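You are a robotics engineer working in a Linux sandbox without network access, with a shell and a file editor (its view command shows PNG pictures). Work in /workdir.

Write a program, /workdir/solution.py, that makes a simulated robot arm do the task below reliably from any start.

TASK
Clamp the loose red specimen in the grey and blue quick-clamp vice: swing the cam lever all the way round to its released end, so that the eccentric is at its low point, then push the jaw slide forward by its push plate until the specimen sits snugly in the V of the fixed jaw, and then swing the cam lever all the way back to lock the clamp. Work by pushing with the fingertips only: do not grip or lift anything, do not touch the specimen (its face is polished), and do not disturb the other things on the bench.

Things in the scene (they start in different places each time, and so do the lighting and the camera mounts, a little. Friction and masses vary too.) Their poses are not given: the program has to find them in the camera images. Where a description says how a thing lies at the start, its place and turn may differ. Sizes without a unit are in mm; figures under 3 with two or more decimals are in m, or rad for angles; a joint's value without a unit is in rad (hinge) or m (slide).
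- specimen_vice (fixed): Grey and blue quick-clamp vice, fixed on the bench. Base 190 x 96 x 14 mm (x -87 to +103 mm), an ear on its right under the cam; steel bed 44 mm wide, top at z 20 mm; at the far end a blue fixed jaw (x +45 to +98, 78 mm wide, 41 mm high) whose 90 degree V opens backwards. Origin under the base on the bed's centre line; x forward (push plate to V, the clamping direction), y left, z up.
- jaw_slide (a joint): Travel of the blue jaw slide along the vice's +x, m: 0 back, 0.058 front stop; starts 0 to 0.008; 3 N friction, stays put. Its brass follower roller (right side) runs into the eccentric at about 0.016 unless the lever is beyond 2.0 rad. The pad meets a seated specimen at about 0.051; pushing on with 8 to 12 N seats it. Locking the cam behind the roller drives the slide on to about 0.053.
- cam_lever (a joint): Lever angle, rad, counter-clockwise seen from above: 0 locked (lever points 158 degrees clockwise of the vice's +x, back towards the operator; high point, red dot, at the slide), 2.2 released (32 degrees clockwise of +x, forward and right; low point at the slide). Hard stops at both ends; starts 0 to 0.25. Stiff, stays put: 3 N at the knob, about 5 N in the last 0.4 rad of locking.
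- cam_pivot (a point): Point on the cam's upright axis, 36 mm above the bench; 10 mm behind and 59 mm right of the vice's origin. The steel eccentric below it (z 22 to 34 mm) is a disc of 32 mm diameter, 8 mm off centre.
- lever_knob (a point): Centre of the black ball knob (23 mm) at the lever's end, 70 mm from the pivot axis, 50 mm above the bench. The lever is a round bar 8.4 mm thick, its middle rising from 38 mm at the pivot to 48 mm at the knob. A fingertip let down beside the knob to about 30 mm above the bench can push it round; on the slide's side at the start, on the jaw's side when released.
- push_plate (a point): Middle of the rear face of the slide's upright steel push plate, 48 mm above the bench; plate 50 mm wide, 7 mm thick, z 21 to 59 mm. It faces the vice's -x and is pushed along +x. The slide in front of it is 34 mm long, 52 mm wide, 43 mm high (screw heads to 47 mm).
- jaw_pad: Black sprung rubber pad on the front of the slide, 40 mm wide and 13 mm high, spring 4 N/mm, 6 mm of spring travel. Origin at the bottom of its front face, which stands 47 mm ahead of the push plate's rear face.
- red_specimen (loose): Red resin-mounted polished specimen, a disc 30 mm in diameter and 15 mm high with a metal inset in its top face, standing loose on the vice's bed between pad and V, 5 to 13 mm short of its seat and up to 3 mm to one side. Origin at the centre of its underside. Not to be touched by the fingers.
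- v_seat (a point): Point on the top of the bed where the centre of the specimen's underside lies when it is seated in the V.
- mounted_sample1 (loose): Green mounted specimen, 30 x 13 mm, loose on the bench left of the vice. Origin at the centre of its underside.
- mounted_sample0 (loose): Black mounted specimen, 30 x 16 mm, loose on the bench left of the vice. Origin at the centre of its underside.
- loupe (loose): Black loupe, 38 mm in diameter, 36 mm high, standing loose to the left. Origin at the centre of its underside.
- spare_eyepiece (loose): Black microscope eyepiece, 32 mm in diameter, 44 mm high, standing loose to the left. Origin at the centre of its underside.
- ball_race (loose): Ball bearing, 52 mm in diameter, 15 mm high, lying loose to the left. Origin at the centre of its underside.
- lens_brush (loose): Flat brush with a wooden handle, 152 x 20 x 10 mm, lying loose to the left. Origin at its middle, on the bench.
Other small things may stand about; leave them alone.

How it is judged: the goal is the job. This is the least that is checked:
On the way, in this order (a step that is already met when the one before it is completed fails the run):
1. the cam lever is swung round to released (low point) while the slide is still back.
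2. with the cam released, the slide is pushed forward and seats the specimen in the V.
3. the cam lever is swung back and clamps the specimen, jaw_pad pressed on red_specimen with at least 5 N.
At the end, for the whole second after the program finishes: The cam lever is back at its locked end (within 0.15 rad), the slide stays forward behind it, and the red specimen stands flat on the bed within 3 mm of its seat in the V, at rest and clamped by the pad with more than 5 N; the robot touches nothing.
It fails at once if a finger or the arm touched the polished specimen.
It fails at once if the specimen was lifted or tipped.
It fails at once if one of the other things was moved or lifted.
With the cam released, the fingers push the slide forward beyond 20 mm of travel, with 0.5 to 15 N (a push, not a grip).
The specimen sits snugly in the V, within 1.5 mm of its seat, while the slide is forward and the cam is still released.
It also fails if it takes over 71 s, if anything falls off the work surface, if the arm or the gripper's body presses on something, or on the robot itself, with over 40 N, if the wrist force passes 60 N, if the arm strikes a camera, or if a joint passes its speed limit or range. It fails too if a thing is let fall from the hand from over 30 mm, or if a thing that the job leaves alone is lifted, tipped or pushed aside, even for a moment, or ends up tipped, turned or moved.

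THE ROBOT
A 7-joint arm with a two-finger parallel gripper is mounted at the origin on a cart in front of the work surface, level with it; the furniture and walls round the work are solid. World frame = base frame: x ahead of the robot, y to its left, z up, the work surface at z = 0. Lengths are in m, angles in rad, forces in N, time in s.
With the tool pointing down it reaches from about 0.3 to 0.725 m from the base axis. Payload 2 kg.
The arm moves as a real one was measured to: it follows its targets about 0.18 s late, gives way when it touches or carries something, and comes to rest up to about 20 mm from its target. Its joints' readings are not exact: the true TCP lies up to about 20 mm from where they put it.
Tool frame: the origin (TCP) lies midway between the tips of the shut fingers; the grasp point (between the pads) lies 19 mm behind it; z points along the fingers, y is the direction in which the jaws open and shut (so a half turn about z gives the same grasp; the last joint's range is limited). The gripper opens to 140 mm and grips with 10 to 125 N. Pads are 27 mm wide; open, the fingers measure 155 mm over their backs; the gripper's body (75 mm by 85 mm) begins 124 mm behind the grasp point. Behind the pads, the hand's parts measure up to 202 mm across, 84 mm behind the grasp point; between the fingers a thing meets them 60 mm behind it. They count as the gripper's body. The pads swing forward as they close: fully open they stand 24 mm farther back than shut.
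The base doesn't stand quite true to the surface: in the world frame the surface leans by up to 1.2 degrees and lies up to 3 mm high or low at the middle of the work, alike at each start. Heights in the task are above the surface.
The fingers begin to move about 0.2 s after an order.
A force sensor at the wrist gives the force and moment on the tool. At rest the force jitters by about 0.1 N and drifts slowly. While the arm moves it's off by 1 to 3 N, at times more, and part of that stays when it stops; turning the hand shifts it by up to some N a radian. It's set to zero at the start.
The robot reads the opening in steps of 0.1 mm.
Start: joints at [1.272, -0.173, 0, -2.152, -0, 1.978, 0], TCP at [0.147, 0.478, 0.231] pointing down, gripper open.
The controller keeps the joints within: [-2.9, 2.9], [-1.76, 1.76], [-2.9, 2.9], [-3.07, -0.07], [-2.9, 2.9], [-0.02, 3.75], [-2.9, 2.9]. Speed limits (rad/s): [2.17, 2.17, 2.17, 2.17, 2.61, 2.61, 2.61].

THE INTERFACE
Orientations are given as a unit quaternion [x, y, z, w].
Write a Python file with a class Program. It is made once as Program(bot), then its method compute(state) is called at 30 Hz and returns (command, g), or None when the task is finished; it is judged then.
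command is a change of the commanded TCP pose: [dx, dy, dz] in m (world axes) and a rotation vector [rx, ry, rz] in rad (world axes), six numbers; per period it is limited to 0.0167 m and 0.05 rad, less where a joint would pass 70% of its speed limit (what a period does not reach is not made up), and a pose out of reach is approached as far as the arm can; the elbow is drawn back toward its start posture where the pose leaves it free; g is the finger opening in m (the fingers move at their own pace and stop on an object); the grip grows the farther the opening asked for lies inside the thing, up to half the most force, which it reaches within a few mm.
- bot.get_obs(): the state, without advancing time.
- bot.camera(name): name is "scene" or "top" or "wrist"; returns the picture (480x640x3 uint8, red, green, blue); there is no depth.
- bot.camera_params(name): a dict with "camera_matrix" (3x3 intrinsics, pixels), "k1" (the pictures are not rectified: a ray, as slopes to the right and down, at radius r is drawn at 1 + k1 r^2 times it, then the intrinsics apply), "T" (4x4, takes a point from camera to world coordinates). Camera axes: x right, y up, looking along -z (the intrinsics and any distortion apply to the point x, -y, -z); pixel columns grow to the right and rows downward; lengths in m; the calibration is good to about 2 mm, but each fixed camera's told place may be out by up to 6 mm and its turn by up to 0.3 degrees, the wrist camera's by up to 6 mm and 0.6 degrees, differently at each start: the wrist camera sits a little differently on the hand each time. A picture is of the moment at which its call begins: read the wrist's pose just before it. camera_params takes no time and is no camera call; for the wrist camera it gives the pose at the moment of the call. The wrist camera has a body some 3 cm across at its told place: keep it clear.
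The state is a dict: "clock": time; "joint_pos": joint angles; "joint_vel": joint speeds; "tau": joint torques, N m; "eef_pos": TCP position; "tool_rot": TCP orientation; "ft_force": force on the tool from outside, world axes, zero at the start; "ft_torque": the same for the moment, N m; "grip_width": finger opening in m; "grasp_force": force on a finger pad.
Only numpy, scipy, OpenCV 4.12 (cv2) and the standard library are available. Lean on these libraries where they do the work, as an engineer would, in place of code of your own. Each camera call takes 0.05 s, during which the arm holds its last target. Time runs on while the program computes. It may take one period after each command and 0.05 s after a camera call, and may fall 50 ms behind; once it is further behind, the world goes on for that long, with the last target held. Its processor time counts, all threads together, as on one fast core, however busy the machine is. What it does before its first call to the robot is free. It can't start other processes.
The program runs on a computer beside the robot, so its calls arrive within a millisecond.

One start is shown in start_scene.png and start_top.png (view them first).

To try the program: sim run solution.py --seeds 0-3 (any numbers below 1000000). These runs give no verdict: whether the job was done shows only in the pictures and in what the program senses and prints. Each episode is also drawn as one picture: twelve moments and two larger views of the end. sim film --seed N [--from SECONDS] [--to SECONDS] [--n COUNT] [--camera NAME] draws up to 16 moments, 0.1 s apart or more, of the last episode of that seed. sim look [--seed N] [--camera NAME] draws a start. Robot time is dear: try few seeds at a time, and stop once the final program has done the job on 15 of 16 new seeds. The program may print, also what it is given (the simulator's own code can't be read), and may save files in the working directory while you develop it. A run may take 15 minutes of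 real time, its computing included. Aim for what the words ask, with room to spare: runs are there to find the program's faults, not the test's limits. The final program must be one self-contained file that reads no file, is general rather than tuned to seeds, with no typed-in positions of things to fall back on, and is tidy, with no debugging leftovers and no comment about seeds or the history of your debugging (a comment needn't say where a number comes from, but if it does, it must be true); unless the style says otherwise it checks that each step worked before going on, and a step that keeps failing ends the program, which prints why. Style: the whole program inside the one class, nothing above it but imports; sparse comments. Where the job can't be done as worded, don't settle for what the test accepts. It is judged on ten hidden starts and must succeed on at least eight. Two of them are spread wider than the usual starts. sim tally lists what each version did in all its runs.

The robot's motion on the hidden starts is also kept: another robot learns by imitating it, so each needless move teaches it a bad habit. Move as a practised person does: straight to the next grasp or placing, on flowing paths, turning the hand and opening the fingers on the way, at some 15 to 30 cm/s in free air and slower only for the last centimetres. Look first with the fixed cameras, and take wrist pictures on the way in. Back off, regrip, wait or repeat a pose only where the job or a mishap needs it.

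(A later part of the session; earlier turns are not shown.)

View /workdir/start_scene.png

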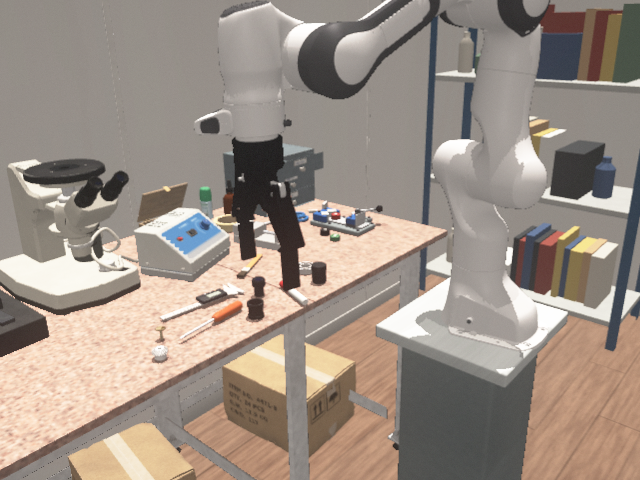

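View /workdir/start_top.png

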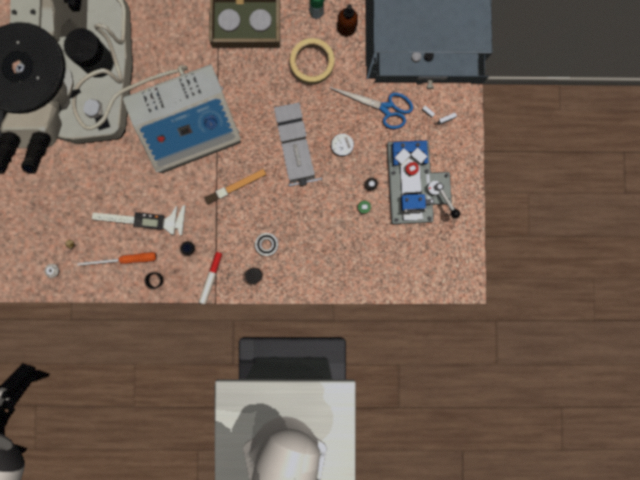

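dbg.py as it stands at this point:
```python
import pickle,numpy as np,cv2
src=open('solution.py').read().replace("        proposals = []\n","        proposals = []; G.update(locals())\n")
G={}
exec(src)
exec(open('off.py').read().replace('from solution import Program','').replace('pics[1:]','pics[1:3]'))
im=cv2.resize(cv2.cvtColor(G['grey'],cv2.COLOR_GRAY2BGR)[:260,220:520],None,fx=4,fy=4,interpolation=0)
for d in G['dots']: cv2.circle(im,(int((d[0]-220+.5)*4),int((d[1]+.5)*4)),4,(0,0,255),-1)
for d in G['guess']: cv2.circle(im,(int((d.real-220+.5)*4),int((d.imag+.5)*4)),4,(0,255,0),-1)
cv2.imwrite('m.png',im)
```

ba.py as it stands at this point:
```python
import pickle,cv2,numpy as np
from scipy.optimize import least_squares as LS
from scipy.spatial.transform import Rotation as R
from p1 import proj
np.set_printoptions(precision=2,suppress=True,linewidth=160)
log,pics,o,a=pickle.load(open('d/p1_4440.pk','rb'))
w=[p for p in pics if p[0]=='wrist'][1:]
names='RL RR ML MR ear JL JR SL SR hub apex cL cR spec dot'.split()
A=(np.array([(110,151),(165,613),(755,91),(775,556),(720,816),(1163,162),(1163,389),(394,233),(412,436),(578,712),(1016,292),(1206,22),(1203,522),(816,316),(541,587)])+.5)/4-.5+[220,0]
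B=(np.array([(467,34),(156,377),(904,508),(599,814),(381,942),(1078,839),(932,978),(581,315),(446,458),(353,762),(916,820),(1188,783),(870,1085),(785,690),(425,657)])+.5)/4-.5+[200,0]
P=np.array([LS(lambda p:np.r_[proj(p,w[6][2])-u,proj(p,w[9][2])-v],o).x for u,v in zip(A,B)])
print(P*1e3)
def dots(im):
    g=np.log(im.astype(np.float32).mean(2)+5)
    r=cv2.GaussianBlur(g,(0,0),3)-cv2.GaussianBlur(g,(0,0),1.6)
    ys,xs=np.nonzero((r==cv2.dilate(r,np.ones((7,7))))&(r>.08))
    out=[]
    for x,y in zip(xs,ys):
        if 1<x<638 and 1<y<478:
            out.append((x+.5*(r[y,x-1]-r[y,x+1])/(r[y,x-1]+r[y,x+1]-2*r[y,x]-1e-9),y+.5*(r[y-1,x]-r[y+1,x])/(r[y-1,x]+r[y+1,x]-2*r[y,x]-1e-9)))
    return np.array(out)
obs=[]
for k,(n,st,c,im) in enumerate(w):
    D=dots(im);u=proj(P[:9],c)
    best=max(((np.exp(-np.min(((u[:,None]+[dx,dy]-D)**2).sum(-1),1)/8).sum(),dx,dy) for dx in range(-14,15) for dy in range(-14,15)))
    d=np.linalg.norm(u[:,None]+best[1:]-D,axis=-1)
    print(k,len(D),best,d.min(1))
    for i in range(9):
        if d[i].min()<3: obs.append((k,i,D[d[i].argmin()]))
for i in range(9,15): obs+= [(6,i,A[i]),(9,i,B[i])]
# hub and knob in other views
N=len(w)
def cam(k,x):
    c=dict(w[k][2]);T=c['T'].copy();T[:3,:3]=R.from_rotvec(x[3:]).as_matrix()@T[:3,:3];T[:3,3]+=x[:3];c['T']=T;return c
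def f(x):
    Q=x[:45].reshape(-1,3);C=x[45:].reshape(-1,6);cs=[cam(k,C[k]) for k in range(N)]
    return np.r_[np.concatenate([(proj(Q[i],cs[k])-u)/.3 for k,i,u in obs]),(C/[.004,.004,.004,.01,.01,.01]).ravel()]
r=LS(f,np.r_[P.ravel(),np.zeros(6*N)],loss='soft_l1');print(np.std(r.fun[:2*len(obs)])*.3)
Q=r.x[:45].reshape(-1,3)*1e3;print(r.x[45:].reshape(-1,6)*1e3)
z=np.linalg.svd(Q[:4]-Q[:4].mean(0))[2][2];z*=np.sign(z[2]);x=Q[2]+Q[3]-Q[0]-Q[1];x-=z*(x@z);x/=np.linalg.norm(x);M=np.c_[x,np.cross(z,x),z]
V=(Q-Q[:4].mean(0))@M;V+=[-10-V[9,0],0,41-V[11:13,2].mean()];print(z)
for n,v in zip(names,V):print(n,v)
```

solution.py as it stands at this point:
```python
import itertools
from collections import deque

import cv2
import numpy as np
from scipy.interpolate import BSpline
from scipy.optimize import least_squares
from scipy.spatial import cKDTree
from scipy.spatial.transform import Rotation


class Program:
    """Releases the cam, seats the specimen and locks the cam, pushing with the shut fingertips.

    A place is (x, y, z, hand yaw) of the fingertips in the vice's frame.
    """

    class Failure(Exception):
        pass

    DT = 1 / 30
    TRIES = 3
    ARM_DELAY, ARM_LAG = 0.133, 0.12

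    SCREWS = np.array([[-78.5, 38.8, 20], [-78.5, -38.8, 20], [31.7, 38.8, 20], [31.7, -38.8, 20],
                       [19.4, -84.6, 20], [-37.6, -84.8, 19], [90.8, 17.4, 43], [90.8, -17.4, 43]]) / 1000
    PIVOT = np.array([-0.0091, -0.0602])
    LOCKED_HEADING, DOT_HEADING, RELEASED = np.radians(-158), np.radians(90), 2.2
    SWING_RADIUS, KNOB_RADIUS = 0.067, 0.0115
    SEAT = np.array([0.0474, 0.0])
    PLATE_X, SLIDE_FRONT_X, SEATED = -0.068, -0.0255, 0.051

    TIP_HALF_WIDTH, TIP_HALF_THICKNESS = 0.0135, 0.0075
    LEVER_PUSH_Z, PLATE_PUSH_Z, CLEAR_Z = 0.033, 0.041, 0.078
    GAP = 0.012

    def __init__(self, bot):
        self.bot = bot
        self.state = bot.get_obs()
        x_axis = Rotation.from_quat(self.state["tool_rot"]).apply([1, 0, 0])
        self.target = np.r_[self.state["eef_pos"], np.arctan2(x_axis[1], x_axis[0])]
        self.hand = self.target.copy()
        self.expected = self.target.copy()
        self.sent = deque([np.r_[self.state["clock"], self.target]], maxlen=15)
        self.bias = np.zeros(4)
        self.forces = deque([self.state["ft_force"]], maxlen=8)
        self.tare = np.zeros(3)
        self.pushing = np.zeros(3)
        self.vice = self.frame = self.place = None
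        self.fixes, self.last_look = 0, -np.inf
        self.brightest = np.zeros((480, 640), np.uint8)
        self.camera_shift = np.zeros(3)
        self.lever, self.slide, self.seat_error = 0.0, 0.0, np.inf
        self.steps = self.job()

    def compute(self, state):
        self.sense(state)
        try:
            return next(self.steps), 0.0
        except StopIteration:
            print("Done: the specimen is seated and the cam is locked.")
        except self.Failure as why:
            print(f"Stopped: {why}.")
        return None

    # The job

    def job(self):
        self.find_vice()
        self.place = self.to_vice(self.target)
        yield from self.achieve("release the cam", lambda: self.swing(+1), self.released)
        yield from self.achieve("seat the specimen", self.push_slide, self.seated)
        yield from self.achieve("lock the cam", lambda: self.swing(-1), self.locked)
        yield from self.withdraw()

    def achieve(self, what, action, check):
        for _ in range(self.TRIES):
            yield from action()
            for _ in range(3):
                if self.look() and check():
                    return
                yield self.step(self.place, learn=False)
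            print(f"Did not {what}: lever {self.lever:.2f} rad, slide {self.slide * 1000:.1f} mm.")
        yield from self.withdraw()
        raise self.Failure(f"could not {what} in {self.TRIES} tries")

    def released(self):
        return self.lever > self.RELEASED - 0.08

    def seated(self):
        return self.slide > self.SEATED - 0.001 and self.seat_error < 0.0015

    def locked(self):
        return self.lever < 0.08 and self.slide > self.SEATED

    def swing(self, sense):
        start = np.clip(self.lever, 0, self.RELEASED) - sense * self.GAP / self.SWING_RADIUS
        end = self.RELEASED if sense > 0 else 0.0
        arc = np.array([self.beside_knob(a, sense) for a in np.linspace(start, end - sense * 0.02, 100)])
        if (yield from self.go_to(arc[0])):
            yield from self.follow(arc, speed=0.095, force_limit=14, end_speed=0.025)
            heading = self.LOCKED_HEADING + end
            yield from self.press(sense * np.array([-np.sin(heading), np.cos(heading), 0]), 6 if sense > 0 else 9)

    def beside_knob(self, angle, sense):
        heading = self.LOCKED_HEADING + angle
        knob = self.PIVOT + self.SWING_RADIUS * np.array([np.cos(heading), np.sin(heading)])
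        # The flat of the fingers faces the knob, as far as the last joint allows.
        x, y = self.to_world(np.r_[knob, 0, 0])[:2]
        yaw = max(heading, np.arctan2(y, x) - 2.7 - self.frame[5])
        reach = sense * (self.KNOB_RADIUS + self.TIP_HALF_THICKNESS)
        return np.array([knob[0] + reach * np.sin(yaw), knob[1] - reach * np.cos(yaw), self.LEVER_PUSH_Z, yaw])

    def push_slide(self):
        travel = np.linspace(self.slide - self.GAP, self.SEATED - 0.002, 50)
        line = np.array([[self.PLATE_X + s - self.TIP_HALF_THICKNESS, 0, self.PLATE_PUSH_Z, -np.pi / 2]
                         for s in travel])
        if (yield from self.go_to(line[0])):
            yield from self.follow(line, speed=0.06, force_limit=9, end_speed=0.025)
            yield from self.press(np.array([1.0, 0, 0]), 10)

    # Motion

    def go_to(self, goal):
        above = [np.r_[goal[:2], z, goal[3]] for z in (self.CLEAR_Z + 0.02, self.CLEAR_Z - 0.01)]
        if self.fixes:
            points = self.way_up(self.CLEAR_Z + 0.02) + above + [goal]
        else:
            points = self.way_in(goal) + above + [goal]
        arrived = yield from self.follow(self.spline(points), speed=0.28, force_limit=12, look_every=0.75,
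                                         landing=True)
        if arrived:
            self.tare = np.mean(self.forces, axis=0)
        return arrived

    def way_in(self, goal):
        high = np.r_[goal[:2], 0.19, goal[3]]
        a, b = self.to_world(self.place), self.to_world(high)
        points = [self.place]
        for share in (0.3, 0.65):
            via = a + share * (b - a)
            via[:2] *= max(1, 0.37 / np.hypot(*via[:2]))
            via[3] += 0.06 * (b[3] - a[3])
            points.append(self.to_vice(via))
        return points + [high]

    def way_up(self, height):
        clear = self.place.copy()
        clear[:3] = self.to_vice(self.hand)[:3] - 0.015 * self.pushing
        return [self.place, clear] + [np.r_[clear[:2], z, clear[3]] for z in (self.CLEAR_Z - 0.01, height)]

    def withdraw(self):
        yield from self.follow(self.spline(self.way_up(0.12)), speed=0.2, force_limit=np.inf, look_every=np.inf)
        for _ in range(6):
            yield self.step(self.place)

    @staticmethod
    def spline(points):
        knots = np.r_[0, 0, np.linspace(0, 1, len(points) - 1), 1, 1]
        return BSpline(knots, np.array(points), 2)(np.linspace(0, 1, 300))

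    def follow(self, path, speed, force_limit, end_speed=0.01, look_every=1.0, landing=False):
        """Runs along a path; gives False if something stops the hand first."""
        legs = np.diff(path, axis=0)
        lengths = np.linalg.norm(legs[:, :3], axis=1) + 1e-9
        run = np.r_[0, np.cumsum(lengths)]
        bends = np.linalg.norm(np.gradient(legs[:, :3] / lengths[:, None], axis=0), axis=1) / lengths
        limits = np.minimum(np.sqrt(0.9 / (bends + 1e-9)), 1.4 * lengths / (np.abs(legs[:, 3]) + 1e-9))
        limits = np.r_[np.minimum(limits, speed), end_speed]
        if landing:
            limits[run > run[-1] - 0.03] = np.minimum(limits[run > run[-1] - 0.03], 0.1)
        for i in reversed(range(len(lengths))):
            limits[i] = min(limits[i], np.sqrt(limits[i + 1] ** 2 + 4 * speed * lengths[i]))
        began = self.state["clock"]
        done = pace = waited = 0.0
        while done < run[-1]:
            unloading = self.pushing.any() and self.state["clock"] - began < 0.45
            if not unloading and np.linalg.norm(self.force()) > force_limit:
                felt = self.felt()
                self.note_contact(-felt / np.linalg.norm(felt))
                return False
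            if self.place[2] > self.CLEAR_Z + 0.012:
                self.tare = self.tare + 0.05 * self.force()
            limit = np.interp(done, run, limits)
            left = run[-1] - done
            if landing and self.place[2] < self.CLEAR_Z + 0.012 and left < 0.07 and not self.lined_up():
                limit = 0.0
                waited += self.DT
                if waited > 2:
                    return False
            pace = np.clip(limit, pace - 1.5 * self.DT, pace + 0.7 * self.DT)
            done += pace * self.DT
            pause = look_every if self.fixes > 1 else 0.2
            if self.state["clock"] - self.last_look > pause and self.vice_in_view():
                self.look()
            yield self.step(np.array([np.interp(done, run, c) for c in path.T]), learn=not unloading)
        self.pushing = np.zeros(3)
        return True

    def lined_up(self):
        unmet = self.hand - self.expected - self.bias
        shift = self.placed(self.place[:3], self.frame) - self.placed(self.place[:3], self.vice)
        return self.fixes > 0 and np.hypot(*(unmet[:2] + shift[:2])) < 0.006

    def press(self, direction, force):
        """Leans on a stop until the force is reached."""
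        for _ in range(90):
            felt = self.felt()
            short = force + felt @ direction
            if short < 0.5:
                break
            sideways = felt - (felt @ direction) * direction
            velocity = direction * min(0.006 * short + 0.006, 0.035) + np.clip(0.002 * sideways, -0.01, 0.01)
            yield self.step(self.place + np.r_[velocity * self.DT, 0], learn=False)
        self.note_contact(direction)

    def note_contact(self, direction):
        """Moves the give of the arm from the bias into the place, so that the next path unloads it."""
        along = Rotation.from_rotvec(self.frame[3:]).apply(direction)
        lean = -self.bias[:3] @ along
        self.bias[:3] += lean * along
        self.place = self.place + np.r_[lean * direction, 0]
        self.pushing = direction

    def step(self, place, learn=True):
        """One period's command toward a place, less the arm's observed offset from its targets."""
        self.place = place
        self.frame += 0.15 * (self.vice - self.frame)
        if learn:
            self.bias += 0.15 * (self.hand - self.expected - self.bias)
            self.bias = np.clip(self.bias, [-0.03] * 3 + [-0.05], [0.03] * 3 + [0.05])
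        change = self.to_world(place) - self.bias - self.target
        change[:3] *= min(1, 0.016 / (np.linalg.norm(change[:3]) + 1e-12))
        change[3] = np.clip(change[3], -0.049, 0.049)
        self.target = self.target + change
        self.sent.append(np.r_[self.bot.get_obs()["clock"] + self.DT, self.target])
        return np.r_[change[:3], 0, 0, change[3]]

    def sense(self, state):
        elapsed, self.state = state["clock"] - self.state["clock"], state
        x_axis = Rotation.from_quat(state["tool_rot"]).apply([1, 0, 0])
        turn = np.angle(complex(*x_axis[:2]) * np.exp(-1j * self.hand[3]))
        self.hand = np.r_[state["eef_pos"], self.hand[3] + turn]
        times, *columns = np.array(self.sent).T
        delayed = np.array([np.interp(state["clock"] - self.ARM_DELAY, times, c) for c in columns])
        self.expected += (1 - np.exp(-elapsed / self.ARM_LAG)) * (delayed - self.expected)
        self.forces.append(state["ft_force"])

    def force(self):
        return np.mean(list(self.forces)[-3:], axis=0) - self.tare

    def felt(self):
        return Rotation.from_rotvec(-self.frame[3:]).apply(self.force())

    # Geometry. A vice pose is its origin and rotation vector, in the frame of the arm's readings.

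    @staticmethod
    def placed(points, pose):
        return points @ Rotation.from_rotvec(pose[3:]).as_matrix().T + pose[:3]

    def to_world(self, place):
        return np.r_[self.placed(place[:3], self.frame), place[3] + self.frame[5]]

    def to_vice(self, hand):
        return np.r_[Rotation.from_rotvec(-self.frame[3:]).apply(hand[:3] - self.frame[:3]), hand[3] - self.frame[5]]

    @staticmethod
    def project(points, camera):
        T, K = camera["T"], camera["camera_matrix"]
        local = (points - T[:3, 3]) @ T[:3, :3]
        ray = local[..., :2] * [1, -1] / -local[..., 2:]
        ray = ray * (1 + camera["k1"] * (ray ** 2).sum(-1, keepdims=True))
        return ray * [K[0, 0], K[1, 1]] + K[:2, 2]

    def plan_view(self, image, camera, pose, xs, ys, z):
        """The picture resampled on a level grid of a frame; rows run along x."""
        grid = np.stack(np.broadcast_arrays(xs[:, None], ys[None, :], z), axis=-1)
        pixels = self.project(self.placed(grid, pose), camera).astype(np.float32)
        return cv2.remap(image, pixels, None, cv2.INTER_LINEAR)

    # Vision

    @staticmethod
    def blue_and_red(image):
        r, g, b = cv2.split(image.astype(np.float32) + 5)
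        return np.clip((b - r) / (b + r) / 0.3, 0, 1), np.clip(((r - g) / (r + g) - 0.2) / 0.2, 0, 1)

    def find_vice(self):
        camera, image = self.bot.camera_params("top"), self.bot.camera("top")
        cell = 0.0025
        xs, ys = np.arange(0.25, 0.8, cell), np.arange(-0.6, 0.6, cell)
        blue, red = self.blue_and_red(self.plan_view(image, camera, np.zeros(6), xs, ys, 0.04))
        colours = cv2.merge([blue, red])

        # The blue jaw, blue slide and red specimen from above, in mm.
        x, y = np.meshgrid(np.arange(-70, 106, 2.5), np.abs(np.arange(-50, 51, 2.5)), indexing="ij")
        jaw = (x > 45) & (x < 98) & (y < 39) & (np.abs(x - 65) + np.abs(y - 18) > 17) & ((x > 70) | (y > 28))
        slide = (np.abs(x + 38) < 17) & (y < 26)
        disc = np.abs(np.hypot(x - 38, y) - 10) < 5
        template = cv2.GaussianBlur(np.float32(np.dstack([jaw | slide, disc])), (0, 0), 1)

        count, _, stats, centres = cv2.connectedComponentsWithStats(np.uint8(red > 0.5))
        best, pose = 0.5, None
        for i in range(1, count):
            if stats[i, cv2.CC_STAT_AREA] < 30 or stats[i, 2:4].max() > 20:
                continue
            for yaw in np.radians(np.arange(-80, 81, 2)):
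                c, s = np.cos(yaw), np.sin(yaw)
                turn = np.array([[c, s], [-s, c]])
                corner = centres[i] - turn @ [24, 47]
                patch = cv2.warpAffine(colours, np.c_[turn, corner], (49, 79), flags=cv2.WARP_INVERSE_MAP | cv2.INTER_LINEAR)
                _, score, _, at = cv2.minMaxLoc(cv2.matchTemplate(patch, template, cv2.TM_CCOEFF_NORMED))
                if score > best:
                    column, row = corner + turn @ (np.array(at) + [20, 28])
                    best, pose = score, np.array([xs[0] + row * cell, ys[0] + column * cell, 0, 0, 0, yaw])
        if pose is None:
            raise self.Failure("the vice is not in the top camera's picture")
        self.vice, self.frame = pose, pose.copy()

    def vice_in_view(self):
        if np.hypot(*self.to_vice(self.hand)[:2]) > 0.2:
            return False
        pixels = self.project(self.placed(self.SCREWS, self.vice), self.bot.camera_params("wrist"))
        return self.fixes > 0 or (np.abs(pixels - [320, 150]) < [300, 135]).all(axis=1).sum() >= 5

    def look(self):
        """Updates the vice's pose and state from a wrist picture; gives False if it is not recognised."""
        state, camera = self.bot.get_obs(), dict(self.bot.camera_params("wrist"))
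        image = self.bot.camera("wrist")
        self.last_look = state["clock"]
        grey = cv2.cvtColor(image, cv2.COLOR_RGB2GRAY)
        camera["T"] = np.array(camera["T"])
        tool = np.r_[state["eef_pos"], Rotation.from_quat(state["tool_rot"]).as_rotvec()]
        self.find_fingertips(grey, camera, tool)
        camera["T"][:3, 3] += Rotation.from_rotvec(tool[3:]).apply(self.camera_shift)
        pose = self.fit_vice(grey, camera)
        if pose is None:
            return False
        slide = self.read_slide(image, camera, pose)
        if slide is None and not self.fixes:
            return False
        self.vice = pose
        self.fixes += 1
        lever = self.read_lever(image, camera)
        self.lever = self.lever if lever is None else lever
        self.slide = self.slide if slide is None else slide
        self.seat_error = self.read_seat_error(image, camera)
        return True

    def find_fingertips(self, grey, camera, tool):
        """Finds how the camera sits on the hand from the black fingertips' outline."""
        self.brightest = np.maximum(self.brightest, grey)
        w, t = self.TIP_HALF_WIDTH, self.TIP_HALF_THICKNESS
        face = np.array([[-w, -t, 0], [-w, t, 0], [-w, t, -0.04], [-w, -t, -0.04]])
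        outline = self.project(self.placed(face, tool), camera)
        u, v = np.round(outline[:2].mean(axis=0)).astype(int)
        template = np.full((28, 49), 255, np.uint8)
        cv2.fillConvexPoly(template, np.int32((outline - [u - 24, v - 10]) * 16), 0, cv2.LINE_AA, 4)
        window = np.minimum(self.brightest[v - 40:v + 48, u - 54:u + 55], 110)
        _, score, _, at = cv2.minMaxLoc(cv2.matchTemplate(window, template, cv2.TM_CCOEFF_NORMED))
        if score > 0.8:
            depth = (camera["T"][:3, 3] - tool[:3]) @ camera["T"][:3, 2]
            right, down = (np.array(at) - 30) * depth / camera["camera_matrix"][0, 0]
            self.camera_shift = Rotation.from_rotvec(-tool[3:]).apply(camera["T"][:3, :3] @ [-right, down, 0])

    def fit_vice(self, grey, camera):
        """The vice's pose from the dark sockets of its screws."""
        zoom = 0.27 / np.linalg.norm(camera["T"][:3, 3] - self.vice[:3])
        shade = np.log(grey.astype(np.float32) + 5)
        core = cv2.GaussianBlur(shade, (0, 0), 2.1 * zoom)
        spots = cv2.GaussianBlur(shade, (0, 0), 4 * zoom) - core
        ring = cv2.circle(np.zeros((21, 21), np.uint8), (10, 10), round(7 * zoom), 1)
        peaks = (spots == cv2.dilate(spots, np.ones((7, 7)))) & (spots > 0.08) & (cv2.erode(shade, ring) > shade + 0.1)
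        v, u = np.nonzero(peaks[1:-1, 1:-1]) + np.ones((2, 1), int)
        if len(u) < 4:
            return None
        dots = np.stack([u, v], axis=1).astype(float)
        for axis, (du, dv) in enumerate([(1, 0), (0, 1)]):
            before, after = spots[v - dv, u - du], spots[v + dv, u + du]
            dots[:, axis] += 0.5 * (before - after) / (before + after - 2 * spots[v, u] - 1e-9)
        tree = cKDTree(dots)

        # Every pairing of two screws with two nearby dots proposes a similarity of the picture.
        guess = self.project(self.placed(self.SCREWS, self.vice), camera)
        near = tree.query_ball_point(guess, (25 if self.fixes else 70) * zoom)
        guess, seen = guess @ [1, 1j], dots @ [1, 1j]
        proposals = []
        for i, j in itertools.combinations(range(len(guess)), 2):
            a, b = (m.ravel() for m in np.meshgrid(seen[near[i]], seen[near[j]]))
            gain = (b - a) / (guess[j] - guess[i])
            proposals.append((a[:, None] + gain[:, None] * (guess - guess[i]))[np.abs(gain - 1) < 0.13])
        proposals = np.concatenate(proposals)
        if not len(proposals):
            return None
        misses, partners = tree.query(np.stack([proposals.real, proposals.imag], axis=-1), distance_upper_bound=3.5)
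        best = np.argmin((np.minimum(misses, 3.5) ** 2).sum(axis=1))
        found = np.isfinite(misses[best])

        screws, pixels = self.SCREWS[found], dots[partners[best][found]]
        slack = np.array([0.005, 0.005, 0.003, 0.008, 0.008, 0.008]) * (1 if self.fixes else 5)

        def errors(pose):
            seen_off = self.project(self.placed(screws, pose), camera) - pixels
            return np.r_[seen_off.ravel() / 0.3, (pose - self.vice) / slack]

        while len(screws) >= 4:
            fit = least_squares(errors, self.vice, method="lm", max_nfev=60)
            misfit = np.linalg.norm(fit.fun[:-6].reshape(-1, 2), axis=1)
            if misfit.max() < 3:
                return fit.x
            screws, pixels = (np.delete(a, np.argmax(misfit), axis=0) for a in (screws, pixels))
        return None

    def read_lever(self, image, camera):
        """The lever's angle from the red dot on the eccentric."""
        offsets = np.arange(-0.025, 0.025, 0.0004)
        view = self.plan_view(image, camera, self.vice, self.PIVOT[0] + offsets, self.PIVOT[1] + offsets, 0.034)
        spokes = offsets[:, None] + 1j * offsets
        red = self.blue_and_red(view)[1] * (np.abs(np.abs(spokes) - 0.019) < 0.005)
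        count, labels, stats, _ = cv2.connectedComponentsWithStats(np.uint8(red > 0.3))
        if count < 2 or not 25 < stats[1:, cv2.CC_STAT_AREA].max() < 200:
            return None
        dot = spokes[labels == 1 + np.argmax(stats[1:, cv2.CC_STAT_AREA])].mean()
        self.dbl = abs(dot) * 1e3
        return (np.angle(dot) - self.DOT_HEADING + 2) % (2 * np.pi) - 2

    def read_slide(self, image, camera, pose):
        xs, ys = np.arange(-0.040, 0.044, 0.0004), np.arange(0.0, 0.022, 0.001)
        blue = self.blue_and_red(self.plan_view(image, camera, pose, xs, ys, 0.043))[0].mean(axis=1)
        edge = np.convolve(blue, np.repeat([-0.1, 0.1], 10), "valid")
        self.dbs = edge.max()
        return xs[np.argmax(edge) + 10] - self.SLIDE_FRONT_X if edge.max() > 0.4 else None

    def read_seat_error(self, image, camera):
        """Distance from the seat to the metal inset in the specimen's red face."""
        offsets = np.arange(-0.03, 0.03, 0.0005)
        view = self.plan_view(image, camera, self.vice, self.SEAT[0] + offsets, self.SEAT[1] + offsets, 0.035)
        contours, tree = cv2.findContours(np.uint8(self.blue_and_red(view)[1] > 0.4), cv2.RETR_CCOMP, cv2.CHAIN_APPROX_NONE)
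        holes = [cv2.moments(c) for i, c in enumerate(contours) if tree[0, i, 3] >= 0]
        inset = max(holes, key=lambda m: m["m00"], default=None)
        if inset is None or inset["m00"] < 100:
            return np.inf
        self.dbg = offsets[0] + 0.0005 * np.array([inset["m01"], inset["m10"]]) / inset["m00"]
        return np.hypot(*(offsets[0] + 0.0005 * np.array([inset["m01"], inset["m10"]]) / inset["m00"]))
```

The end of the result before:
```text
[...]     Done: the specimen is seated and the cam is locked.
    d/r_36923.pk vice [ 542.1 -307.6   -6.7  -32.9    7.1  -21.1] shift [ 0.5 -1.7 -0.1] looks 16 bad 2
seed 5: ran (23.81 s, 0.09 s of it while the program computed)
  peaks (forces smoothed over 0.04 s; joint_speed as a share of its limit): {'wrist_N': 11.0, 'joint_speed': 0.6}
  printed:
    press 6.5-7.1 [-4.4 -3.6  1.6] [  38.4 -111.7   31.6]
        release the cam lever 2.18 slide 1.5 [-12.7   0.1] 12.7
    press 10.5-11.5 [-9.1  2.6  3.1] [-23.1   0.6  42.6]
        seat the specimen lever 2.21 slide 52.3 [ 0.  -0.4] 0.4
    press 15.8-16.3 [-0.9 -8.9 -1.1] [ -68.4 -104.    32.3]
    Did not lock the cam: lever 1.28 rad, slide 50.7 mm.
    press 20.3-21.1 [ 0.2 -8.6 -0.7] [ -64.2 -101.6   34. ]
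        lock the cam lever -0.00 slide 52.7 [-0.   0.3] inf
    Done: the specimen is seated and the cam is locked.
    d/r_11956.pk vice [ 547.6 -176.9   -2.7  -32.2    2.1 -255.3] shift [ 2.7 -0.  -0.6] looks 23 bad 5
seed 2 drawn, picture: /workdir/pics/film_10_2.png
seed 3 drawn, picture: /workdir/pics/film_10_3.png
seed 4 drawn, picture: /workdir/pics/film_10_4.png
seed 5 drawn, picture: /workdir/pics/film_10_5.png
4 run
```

```bash
cd /workdir; cat > dbg.py <<'E'
import pickle,numpy as np,cv2,sys
src=open('solution.py').read().replace("        proposals = []\n","        proposals = []; G.update(locals())\n").replace("            if misfit.max()","            G['mis'].append(misfit.round(1))\n            if misfit.max()")
G={}
exec(src)
class Bot:
    def get_obs(s):return s.p[1]
    def camera_params(s,n):return s.p[2]
    def camera(s,n):return s.p[3]
out=[];tot=bad=0
for f in sys.argv[1:]:
    pics=pickle.load(open(f,'rb'))[1];b=Bot();b.p=pics[0];P=Program(b);P.find_vice();k=0
    for p in pics[1:]:
        b.p=p;G['mis']=[];tot+=1
        if not P.look():
            bad+=1;k+=1
            if k%4!=1 and k>3: continue
            print(f,'%.1f'%p[1]['clock'],G['mis'])
            im=p[3][...,::-1].copy()
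            for d in G['dots']: cv2.circle(im,(int(d[0]+.5),int(d[1]+.5)),1,(0,0,255),-1)
            for d in G['guess']: cv2.circle(im,(int(d.real),int(d.imag)),12,(0,255,0),1)
            out.append(cv2.putText(im[:400],f[4:9]+' %.1f'%p[1]['clock'],(5,20),0,.7,(0,255,0),2))
print(bad,tot)
if out:
  out=(out+[out[0]*0]*12)[:12]
  cv2.imwrite('m.png',np.vstack([np.hstack(out[i:i+3]) for i in (0,3,6,9)]))
E
python3 dbg.py d/r_36807.pk d/r_11956.pk d/r_36923.pk
```

View /workdir/m.png

```text
d/r_36807.pk 3.0 [array([1.2, 7.1, 3.3, 2.4])]
d/r_36807.pk 3.4 [array([2.2, 5.8, 1.2, 3.7])]
d/r_36807.pk 3.7 [array([4. , 3.9, 1.7, 2.2])]
d/r_36807.pk 4.1 []
d/r_36807.pk 5.0 []
d/r_36807.pk 10.1 []
d/r_36807.pk 12.8 []
d/r_36807.pk 17.1 []
d/r_36807.pk 19.4 []
d/r_11956.pk 9.7 []
d/r_11956.pk 16.3 []
d/r_11956.pk 16.4 []
d/r_11956.pk 21.1 []
d/r_36923.pk 6.2 []
d/r_36923.pk 11.1 []
32 75
```

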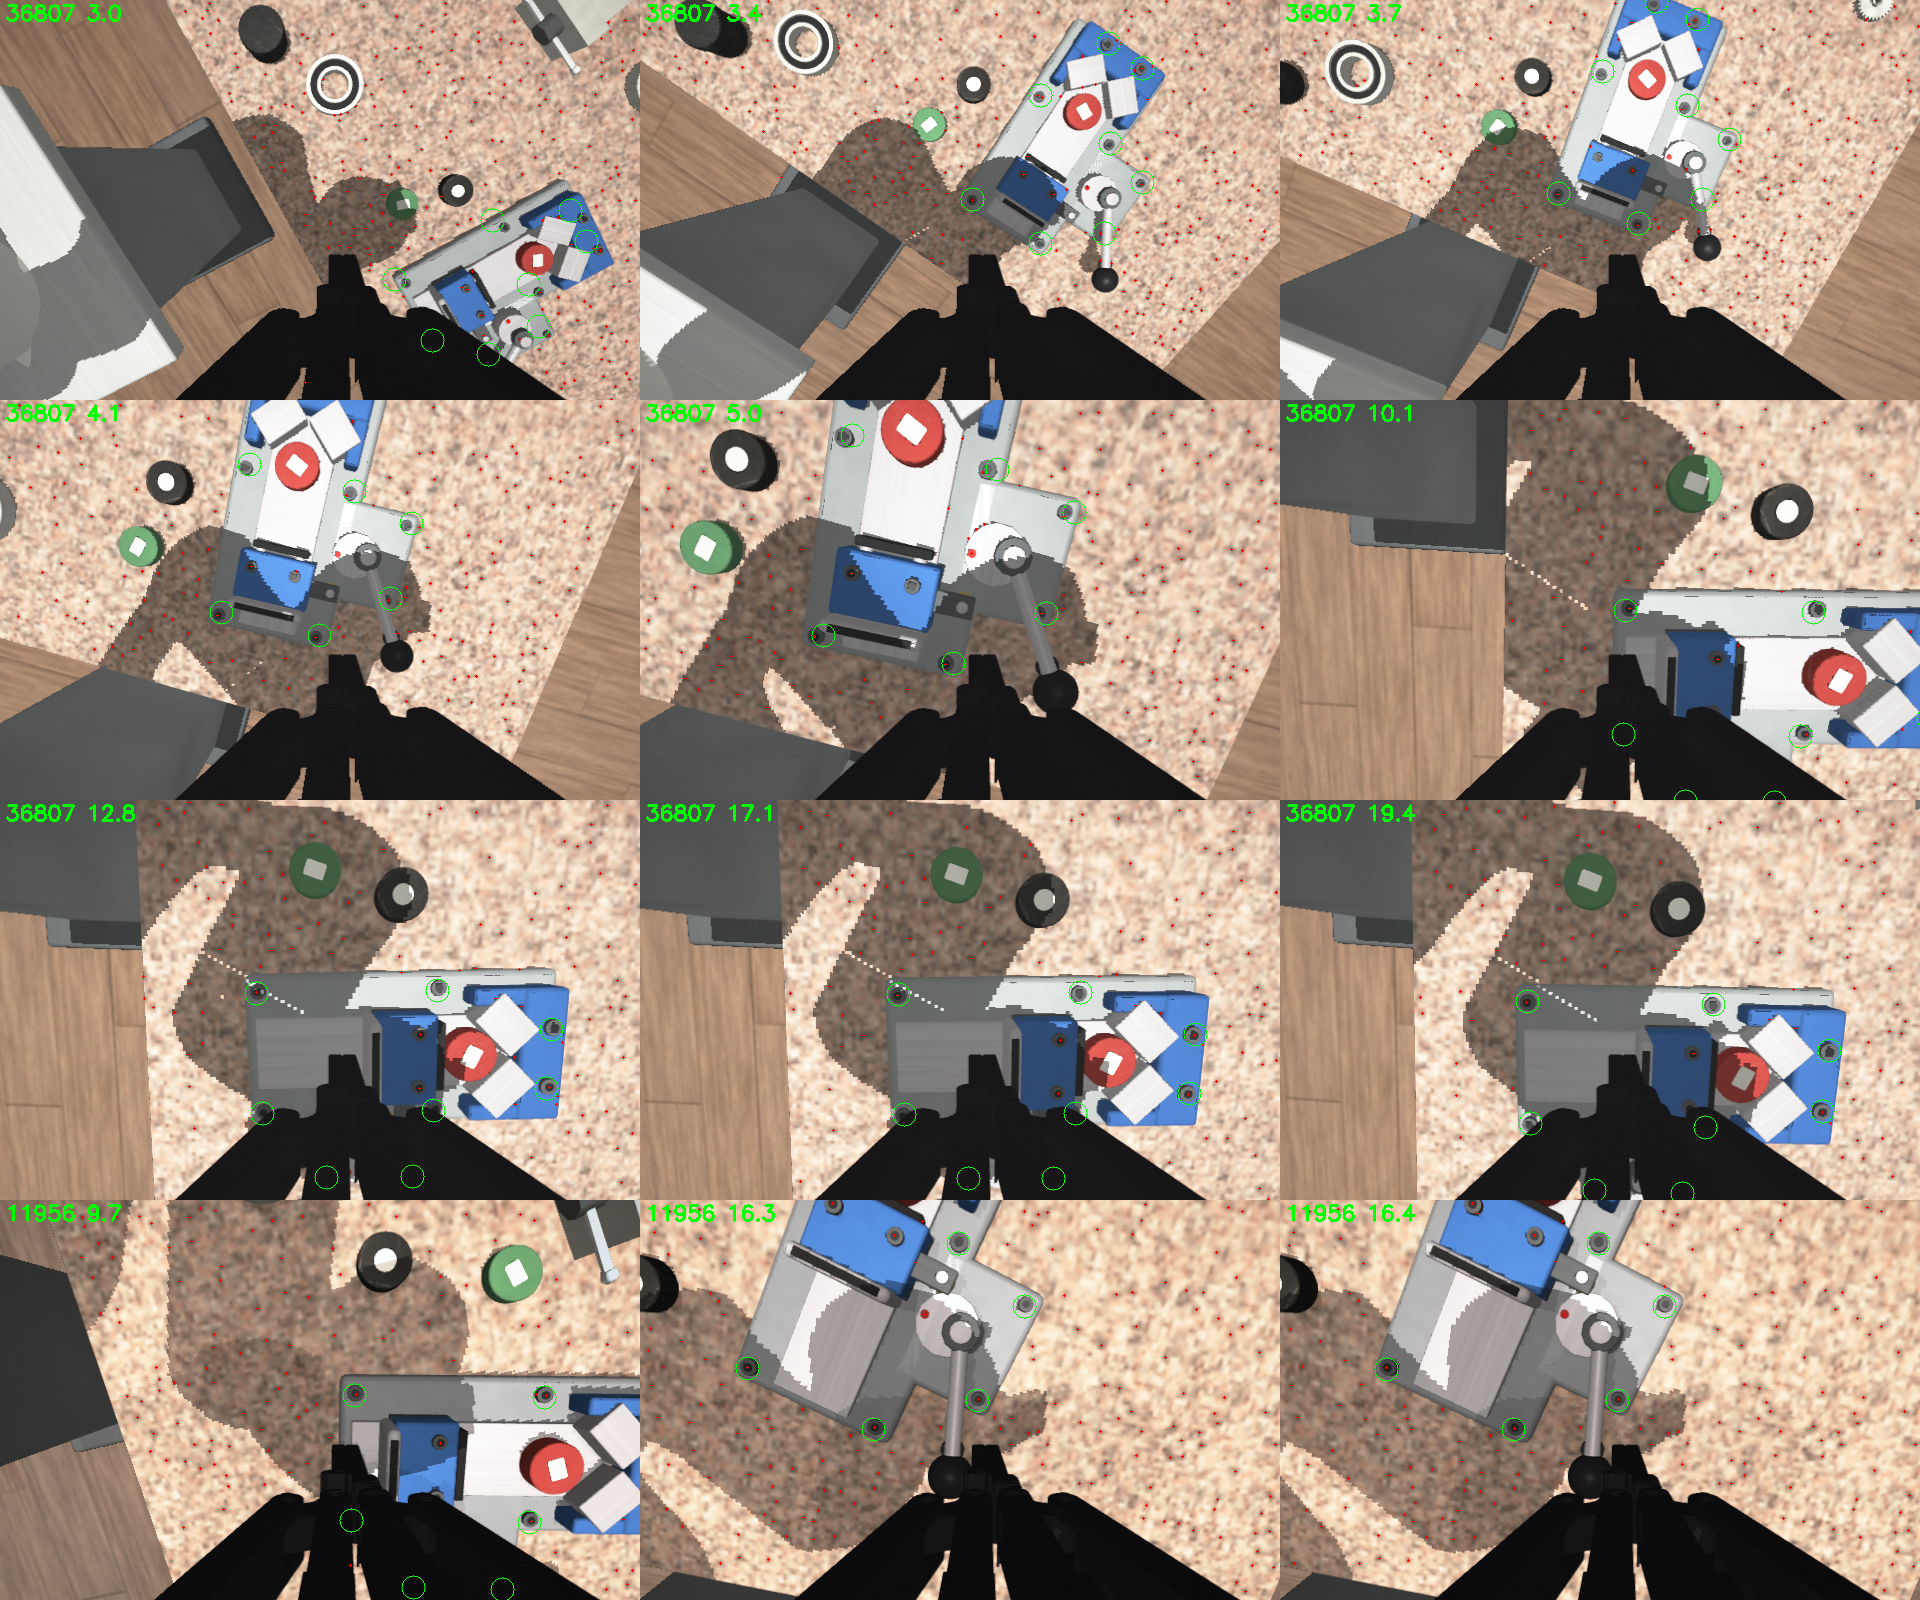

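```bash
cd /workdir; cp solution.py old.py; cat > geo2.py <<'E'
import pickle,numpy as np,cv2,glob
from scipy.optimize import least_squares as LS
G=[]
exec(open('old.py').read().replace("        self.fixes += 1\n","        self.fixes += 1;G.append((camera,image,pose,state['clock'],self.n))\n").replace("                return fit.x","                self.n=len(screws);return fit.x"))
class Bot:
    def get_obs(s):return s.p[1]
    def camera_params(s,n):return s.p[2]
    def camera(s,n):return s.p[3]
for f in glob.glob('d/r_*.pk')+['d/p1_4440.pk']:
    pics=pickle.load(open(f,'rb'))[1];b=Bot();b.p=pics[0];P=Program(b);P.find_vice()
    for p in pics[1:]:
        if p[0]=='wrist' and p[1]['clock']>1: b.p=p;P.look()
G=[g for g in G if g[4]>=6];print(len(G));pickle.dump(G,open('d/G.pk','wb'))
o=[]
for g,z in ((G[-8],.014),(G[-8],.041)):
  xs=np.arange(-.1,.11,.0002);ys=np.arange(-.11,.06,.0002)
  v=P.plan_view(g[1],g[0],g[2],xs,ys,z)[...,::-1].copy()
  v[::50]=v[::50]//2;v[:,::50]=v[:,::50]//2;v[500]=v[:,550]=(0,255,0);o.append(v)
cv2.imwrite('m.png',np.hstack(o))
E
python3 geo2.py
```

View /workdir/m.png

```text
47
```

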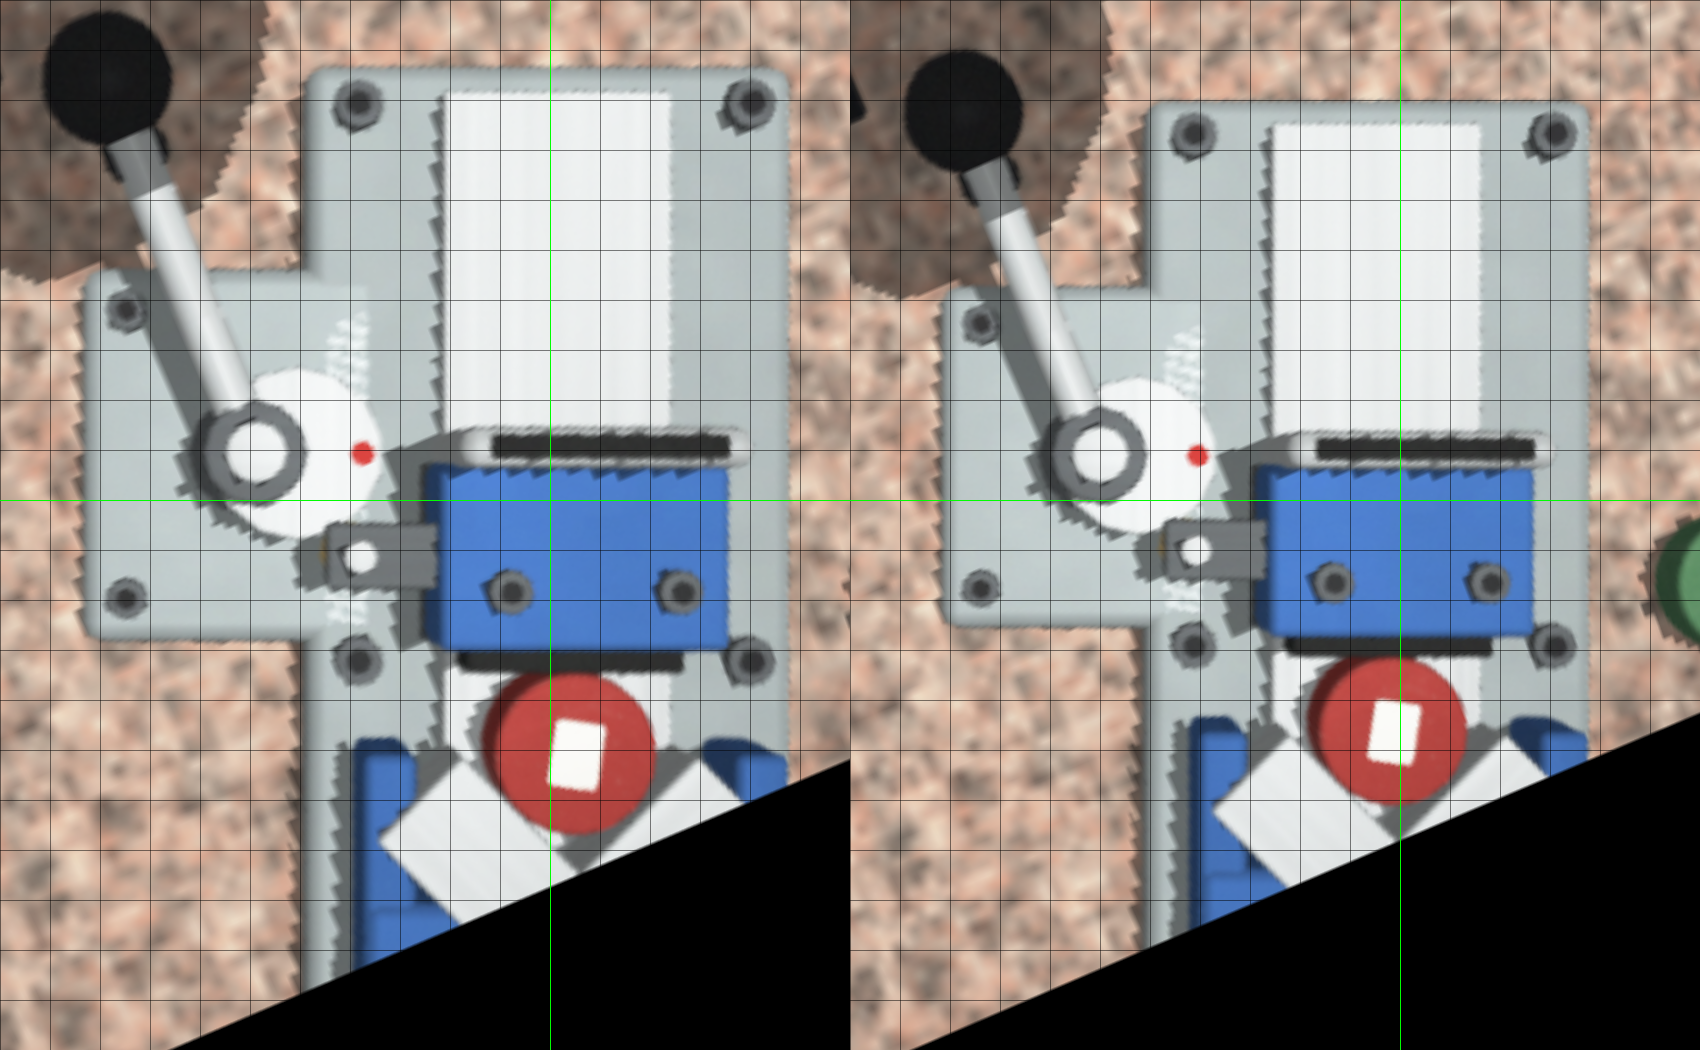

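```bash
cd /workdir; python3 - <<'E'
s=open('solution.py').read()
def rep(a,b):
    global s
    assert s.count(a)==1,(a,s.count(a)); s=s.replace(a,b)
a=s.index("    SCREWS =");b=s.index("    PIVOT =")
s=s[:a]+'''    # Upright faces as x, y of both ends, lower and upper z, in mm. Each looks to the right of its run.
    BASE_FACES = [(95, 48, -82, 48, 1, 13), (-87, 43, -87, -43, 1, 13), (-82, -48, -51, -48, 1, 13),
                  (-46.3, -53, -46.3, -88, 1, 13), (-41, -93, 23, -93, 1, 13), (28, -88, 28, -53, 1, 13),
                  (33, -48, 97, -48, 1, 13)]
    JAW_FACES = [(50, -39, 94, -39, 15, 39), (98, -35, 98, 35, 15, 39), (94, 39, 50, 39, 15, 39)]
'''+s[b:]
a=s.index("    def fit_vice");b=s.index("    def read_lever")
s=s[:a]+'''    def fit_vice(self, image, camera, guess):
        """Fits the vice's outline to edges in hue, which shadows and glare leave in place."""
        r, _, b = cv2.split(image.astype(np.float32) + 5)
        warmth = (r - b) / (r + b)
        warmth[cv2.erode(self.brightest, np.ones((5, 5))) < 60] = np.nan
        slack = np.array([0.005, 0.005, 0.003, 0.008, 0.008, 0.008]) * (1 if self.fixes else 4)
        pose = guess
        for reach in (0.009, 0.004, 0.002):
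            points, outward, offsets = self.find_edges(warmth, camera, pose, reach)
            if len(points) < 15:
                return None
            here = self.project(self.placed(points, pose), camera)
            along = self.project(self.placed(points + 0.001 * np.cross(outward, [0, 0, 1]), pose), camera) - here
            normals = along[:, ::-1] * [1, -1] / np.linalg.norm(along, axis=1, keepdims=True)
            seen = self.project(self.placed(points + offsets[:, None] * outward, pose), camera)

            def errors(trial):
                misses = ((self.project(self.placed(points, trial), camera) - seen) * normals).sum(axis=1)
                spread = 250 * reach
                return np.r_[2 * spread * np.arctan(misses / (2 * spread)) / 0.7, (trial - guess) / slack]

            fit = least_squares(errors, pose, method="lm", xtol=1e-4, ftol=1e-3, max_nfev=80)
            pose = fit.x
        good = outward[np.abs(fit.fun[:-6]) < 0.9]
        self.dbe = (len(points), len(good), (np.abs(good[:, :2]) > 0.5).sum(axis=0))
        return pose if len(good) > 0.6 * len(points) and (np.abs(good[:, :2]) > 0.5).sum(axis=0).min() >= 4 else None

    def find_edges(self, warmth, camera, pose, reach):
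        """Points on the outline, their outward directions, and how far out the edge is seen."""
        eye = Rotation.from_rotvec(-pose[3:]).apply(camera["T"][:3, 3] - pose[:3])
        pitch, side = 0.0004, 5
        across = np.arange(-reach - side * pitch, reach + (side + 0.5) * pitch, pitch)
        found = []
        for faces, low, high, least in ((self.BASE_FACES, -0.1, 0.25, 0.06), (self.JAW_FACES, -0.3, -0.05, 0.12)):
            for face in np.array(faces) / 1000:
                length = np.linalg.norm(face[2:4] - face[:2])
                run = np.r_[face[2:4] - face[:2], 0] / length
                outward = np.cross(run, [0, 0, 1])
                start = np.r_[face[:2], face[4] if (eye[:2] - face[:2]) @ outward[:2] > 0 else face[5]]
                line = start + np.linspace(0, length, 6 * round(length / 0.007))[:, None] * run
                pixels = self.project(self.placed(line[:, None] + across[:, None] * outward, pose), camera)
                strips = cv2.remap(warmth, pixels.astype(np.float32), None, cv2.INTER_LINEAR, borderValue=np.nan)
                strips = strips.reshape(-1, 6, len(across)).mean(axis=1)
                for point, strip in zip(line.reshape(-1, 6, 3).mean(axis=1), strips):
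                    if np.isnan(strip).any():
                        continue
                    kernel = np.r_[np.ones(side), 0, -np.ones(side)] / side
                    rise = np.convolve(np.clip(strip, low, high), kernel, "valid")
                    if faces is self.BASE_FACES:
                        rise[np.minimum(strip[:-2 * side], strip[2 * side:] - 0.14) < low] = 0
                    peak = np.argmax(rise)
                    if rise[peak] > least and 0 < peak < len(rise) - 1:
                        weights = np.clip(rise - 0.7 * rise[peak], 0, None) * (np.abs(np.arange(len(rise)) - peak) < side)
                        found.append(np.r_[point, outward, np.average(across[side:-side], weights=weights)])
        found = np.reshape(found, (-1, 7))
        return found[:, :3], found[:, 3:6], found[:, 6]

'''+s[b:]
a=s.index("    def find_vice");b=s.index("    def look(")
s=s[:a]+'''    def find_vice(self):
        camera, image = self.bot.camera_params("top"), self.bot.camera("top")
        xs, ys = np.arange(0.25, 0.8, 0.0025), np.arange(-0.6, 0.6, 0.0025)
        red = self.blue_and_red(self.plan_view(image, camera, np.zeros(6), xs, ys, 0.035))[1]
        _, _, stats, centres = cv2.connectedComponentsWithStats(np.uint8(red > 0.5))
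        guesses = []
        for (column, row), (_, _, width, height, area) in zip(centres, stats):
            if area > 30 and max(width, height) < 20:
                disc = np.array([xs[round(row)], ys[round(column)]])
                guesses += [np.r_[disc - 0.038 * np.array([np.cos(yaw), np.sin(yaw)]), 0, 0, 0, yaw]
                            for yaw in np.radians(np.arange(-75, 76, 3))]
        self.vice = self.match_vice(image, camera, guesses, 0.01)
        if self.vice is None:
            raise self.Failure("the vice is not in the top camera's picture")
        self.frame = self.vice.copy()

    def match_vice(self, image, camera, guesses, reach):
        """The pose, near one of the guesses, that best explains the blue jaw, blue slide and red specimen."""
        cell = 0.0025
        xs, ys = np.arange(-0.07, 0.106, cell), np.arange(-0.05, 0.051, cell)
        x, y = np.meshgrid(xs * 1000, np.abs(ys) * 1000, indexing="ij")
        jaw = (x > 45) & (x < 98) & (y < 39) & (np.abs(x - 65) + np.abs(y - 18) > 17) & ((x > 70) | (y > 28))
        slide = (np.abs(x + 38) < 17) & (y < 26)
        disc = np.abs(np.hypot(x - 38, y) - 10) < 5
        template = cv2.GaussianBlur(np.float32(np.dstack([jaw | slide, disc])), (0, 0), 1)
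        margin = round(reach / cell)
        xs, ys = (v[0] + cell * np.arange(-margin, len(v) + margin) for v in (xs, ys))
        best, pose = 0.5, None
        for guess in guesses:
            view = cv2.merge(self.blue_and_red(self.plan_view(image, camera, guess, xs, ys, 0.038)))
            _, score, _, (column, row) = cv2.minMaxLoc(cv2.matchTemplate(view, template, cv2.TM_CCOEFF_NORMED))
            if score > best:
                best, pose = score, np.r_[self.placed(cell * np.array([row - margin, column - margin, 0]), guess), guess[3:]]
        self.dbm = best
        return pose

    def vice_in_view(self):
        if self.fixes:
            return True
        if np.hypot(*self.to_vice(self.hand)[:2]) > 0.2:
            return False
        slide = self.project(self.placed(np.array([-0.04, 0, 0.04]), self.vice), self.bot.camera_params("wrist"))
        return slide[1] < 260

'''+s[b:]
a=s.index("        pose = self.fit_vice(grey");b=s.index("        lever = self.read_lever")
s=s[:a]+'''        pose = self.vice
        if not self.fixes:
            pose = self.match_vice(image, camera, [pose + [0, 0, 0, 0, 0, a] for a in np.arange(-2, 3) * 0.04], 0.05)
        if pose is not None:
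            pose = self.fit_vice(image, camera, pose)
        if pose is None:
            return False
        self.vice = pose
        self.fixes += 1
        slide = self.read_slide(image, camera)
'''+s[b:]
rep("def read_slide(self, image, camera, pose):","def read_slide(self, image, camera):");rep("pose, xs, ys, 0.043","self.vice, xs, ys, 0.043")
rep("import itertools\n","");rep("from scipy.spatial import cKDTree\n","")
open('solution.py','w').write(s)
E
cat > cal2.py <<'E'
import pickle,numpy as np,cv2
from solution import *
np.set_printoptions(precision=2,suppress=True,linewidth=160)
G=pickle.load(open('d/G.pk','rb'));P=Program.__new__(Program)
rows=[]
for c,im,pose,t,n in G:
    r,_,b=cv2.split(im.astype(np.float32)+5);w=(r-b)/(r+b)
    p,o,d=P.find_edges(w,c,pose,.004);eye=Rotation.from_rotvec(-pose[3:]).apply(c['T'][:3,3]-pose[:3])
    rows.append(np.c_[p,o,d,((eye-p)*o).sum(1)/(eye[2]-p[:,2])])
A=np.vstack(rows)
for f in np.array(P.BASE_FACES+P.JAW_FACES)/1e3:
  run=(f[2:4]-f[:2]);L=np.linalg.norm(run);run/=L;o=np.array([run[1],-run[0]])
  for z in f[4:]:
    s=(A[:,:2]-f[:2])@run
    m=(abs(A[:,2]-z)<1e-6)&(A[:,3:5]@o>.99)&(abs((A[:,:2]-f[:2])@o)<1e-5)&(s>0)&(s<L)
    if m.sum()<8: continue
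    d,k=A[m,6]*1e3,A[m,7]
    r=least_squares(lambda x:np.r_[x[0]-x[1]*k-d,x[1]*.05],[0,0],loss='cauchy',f_scale=.3)
    print((f[:4]*1e3),'z',z*1e3,m.sum(),'med %.2f'%np.median(d),'off,dz',r.x,'mad %.2f p90 %.2f'%tuple(np.percentile(abs(r.fun),[50,90])),'slopes',np.percentile(k,[5,95]))
E
python3 cal2.py
```

```text
[ 95.  48. -82.  48.] z 1.0 250 med -0.22 off,dz [0.8  4.23] mad 0.14 p90 0.61 slopes [0.03 0.36]
[ 95.  48. -82.  48.] z 13.0 608 med 0.25 off,dz [ 0.64 -1.14] mad 0.11 p90 0.26 slopes [-0.54 -0.04]
[-87.  43. -87. -43.] z 1.0 84 med -0.04 off,dz [0.44 4.73] mad 0.10 p90 0.26 slopes [0.06 0.22]
[-87.  43. -87. -43.] z 13.0 273 med 0.24 off,dz [ 0.43 -1.23] mad 0.09 p90 0.21 slopes [-0.27 -0.04]
[-82. -48. -51. -48.] z 1.0 80 med 0.50 off,dz [0.87 3.39] mad 0.14 p90 0.34 slopes [0.02 0.17]
[-82. -48. -51. -48.] z 13.0 104 med 0.52 off,dz [ 0.77 -1.62] mad 0.18 p90 0.37 slopes [-0.52 -0.01]
[-46.3 -53.  -46.3 -88. ] z 1.0 64 med -0.12 off,dz [0.39 4.2 ] mad 0.11 p90 0.30 slopes [0.01 0.31]
[-46.3 -53.  -46.3 -88. ] z 13.0 151 med 0.32 off,dz [ 0.49 -2.68] mad 0.10 p90 0.26 slopes [-0.15 -0.02]
[-41. -93.  23. -93.] z 1.0 18 med 0.81 off,dz [0.81 0.49] mad 0.10 p90 0.15 slopes [0.01 0.03]
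[-41. -93.  23. -93.] z 13.0 362 med 0.38 off,dz [ 0.64 -1.29] mad 0.15 p90 0.37 slopes [-0.63 -0.04]
[ 28. -88.  28. -53.] z 13.0 199 med 0.03 off,dz [ 0.26 -1.13] mad 0.11 p90 0.26 slopes [-0.47 -0.1 ]
[ 33. -48.  97. -48.] z 1.0 180 med 0.37 off,dz [0.85 4.02] mad 0.12 p90 0.33 slopes [0.02 0.17]
[ 33. -48.  97. -48.] z 13.0 193 med 0.46 off,dz [ 0.59 -0.91] mad 0.13 p90 0.49 slopes [-0.51 -0.01]
[ 50. -39.  94. -39.] z 15.0 108 med 0.32 off,dz [0.66 2.  ] mad 0.10 p90 2.49 slopes [0.02 0.23]
[ 50. -39.  94. -39.] z 39.0 126 med 0.03 off,dz [ 0.38 -3.08] mad 0.14 p90 0.43 slopes [-0.57 -0.02]
[ 98. -35.  98.  35.] z 39.0 355 med 1.08 off,dz [ 1.15 -0.16] mad 0.11 p90 0.24 slopes [-0.62 -0.35]
[94. 39. 50. 39.] z 15.0 46 med -0.24 off,dz [0.55 2.85] mad 0.10 p90 1.51 slopes [0.02 0.31]
[94. 39. 50. 39.] z 39.0 144 med -0.85 off,dz [ 0.39 -2.88] mad 0.15 p90 0.30 slopes [-0.57 -0.08]
```

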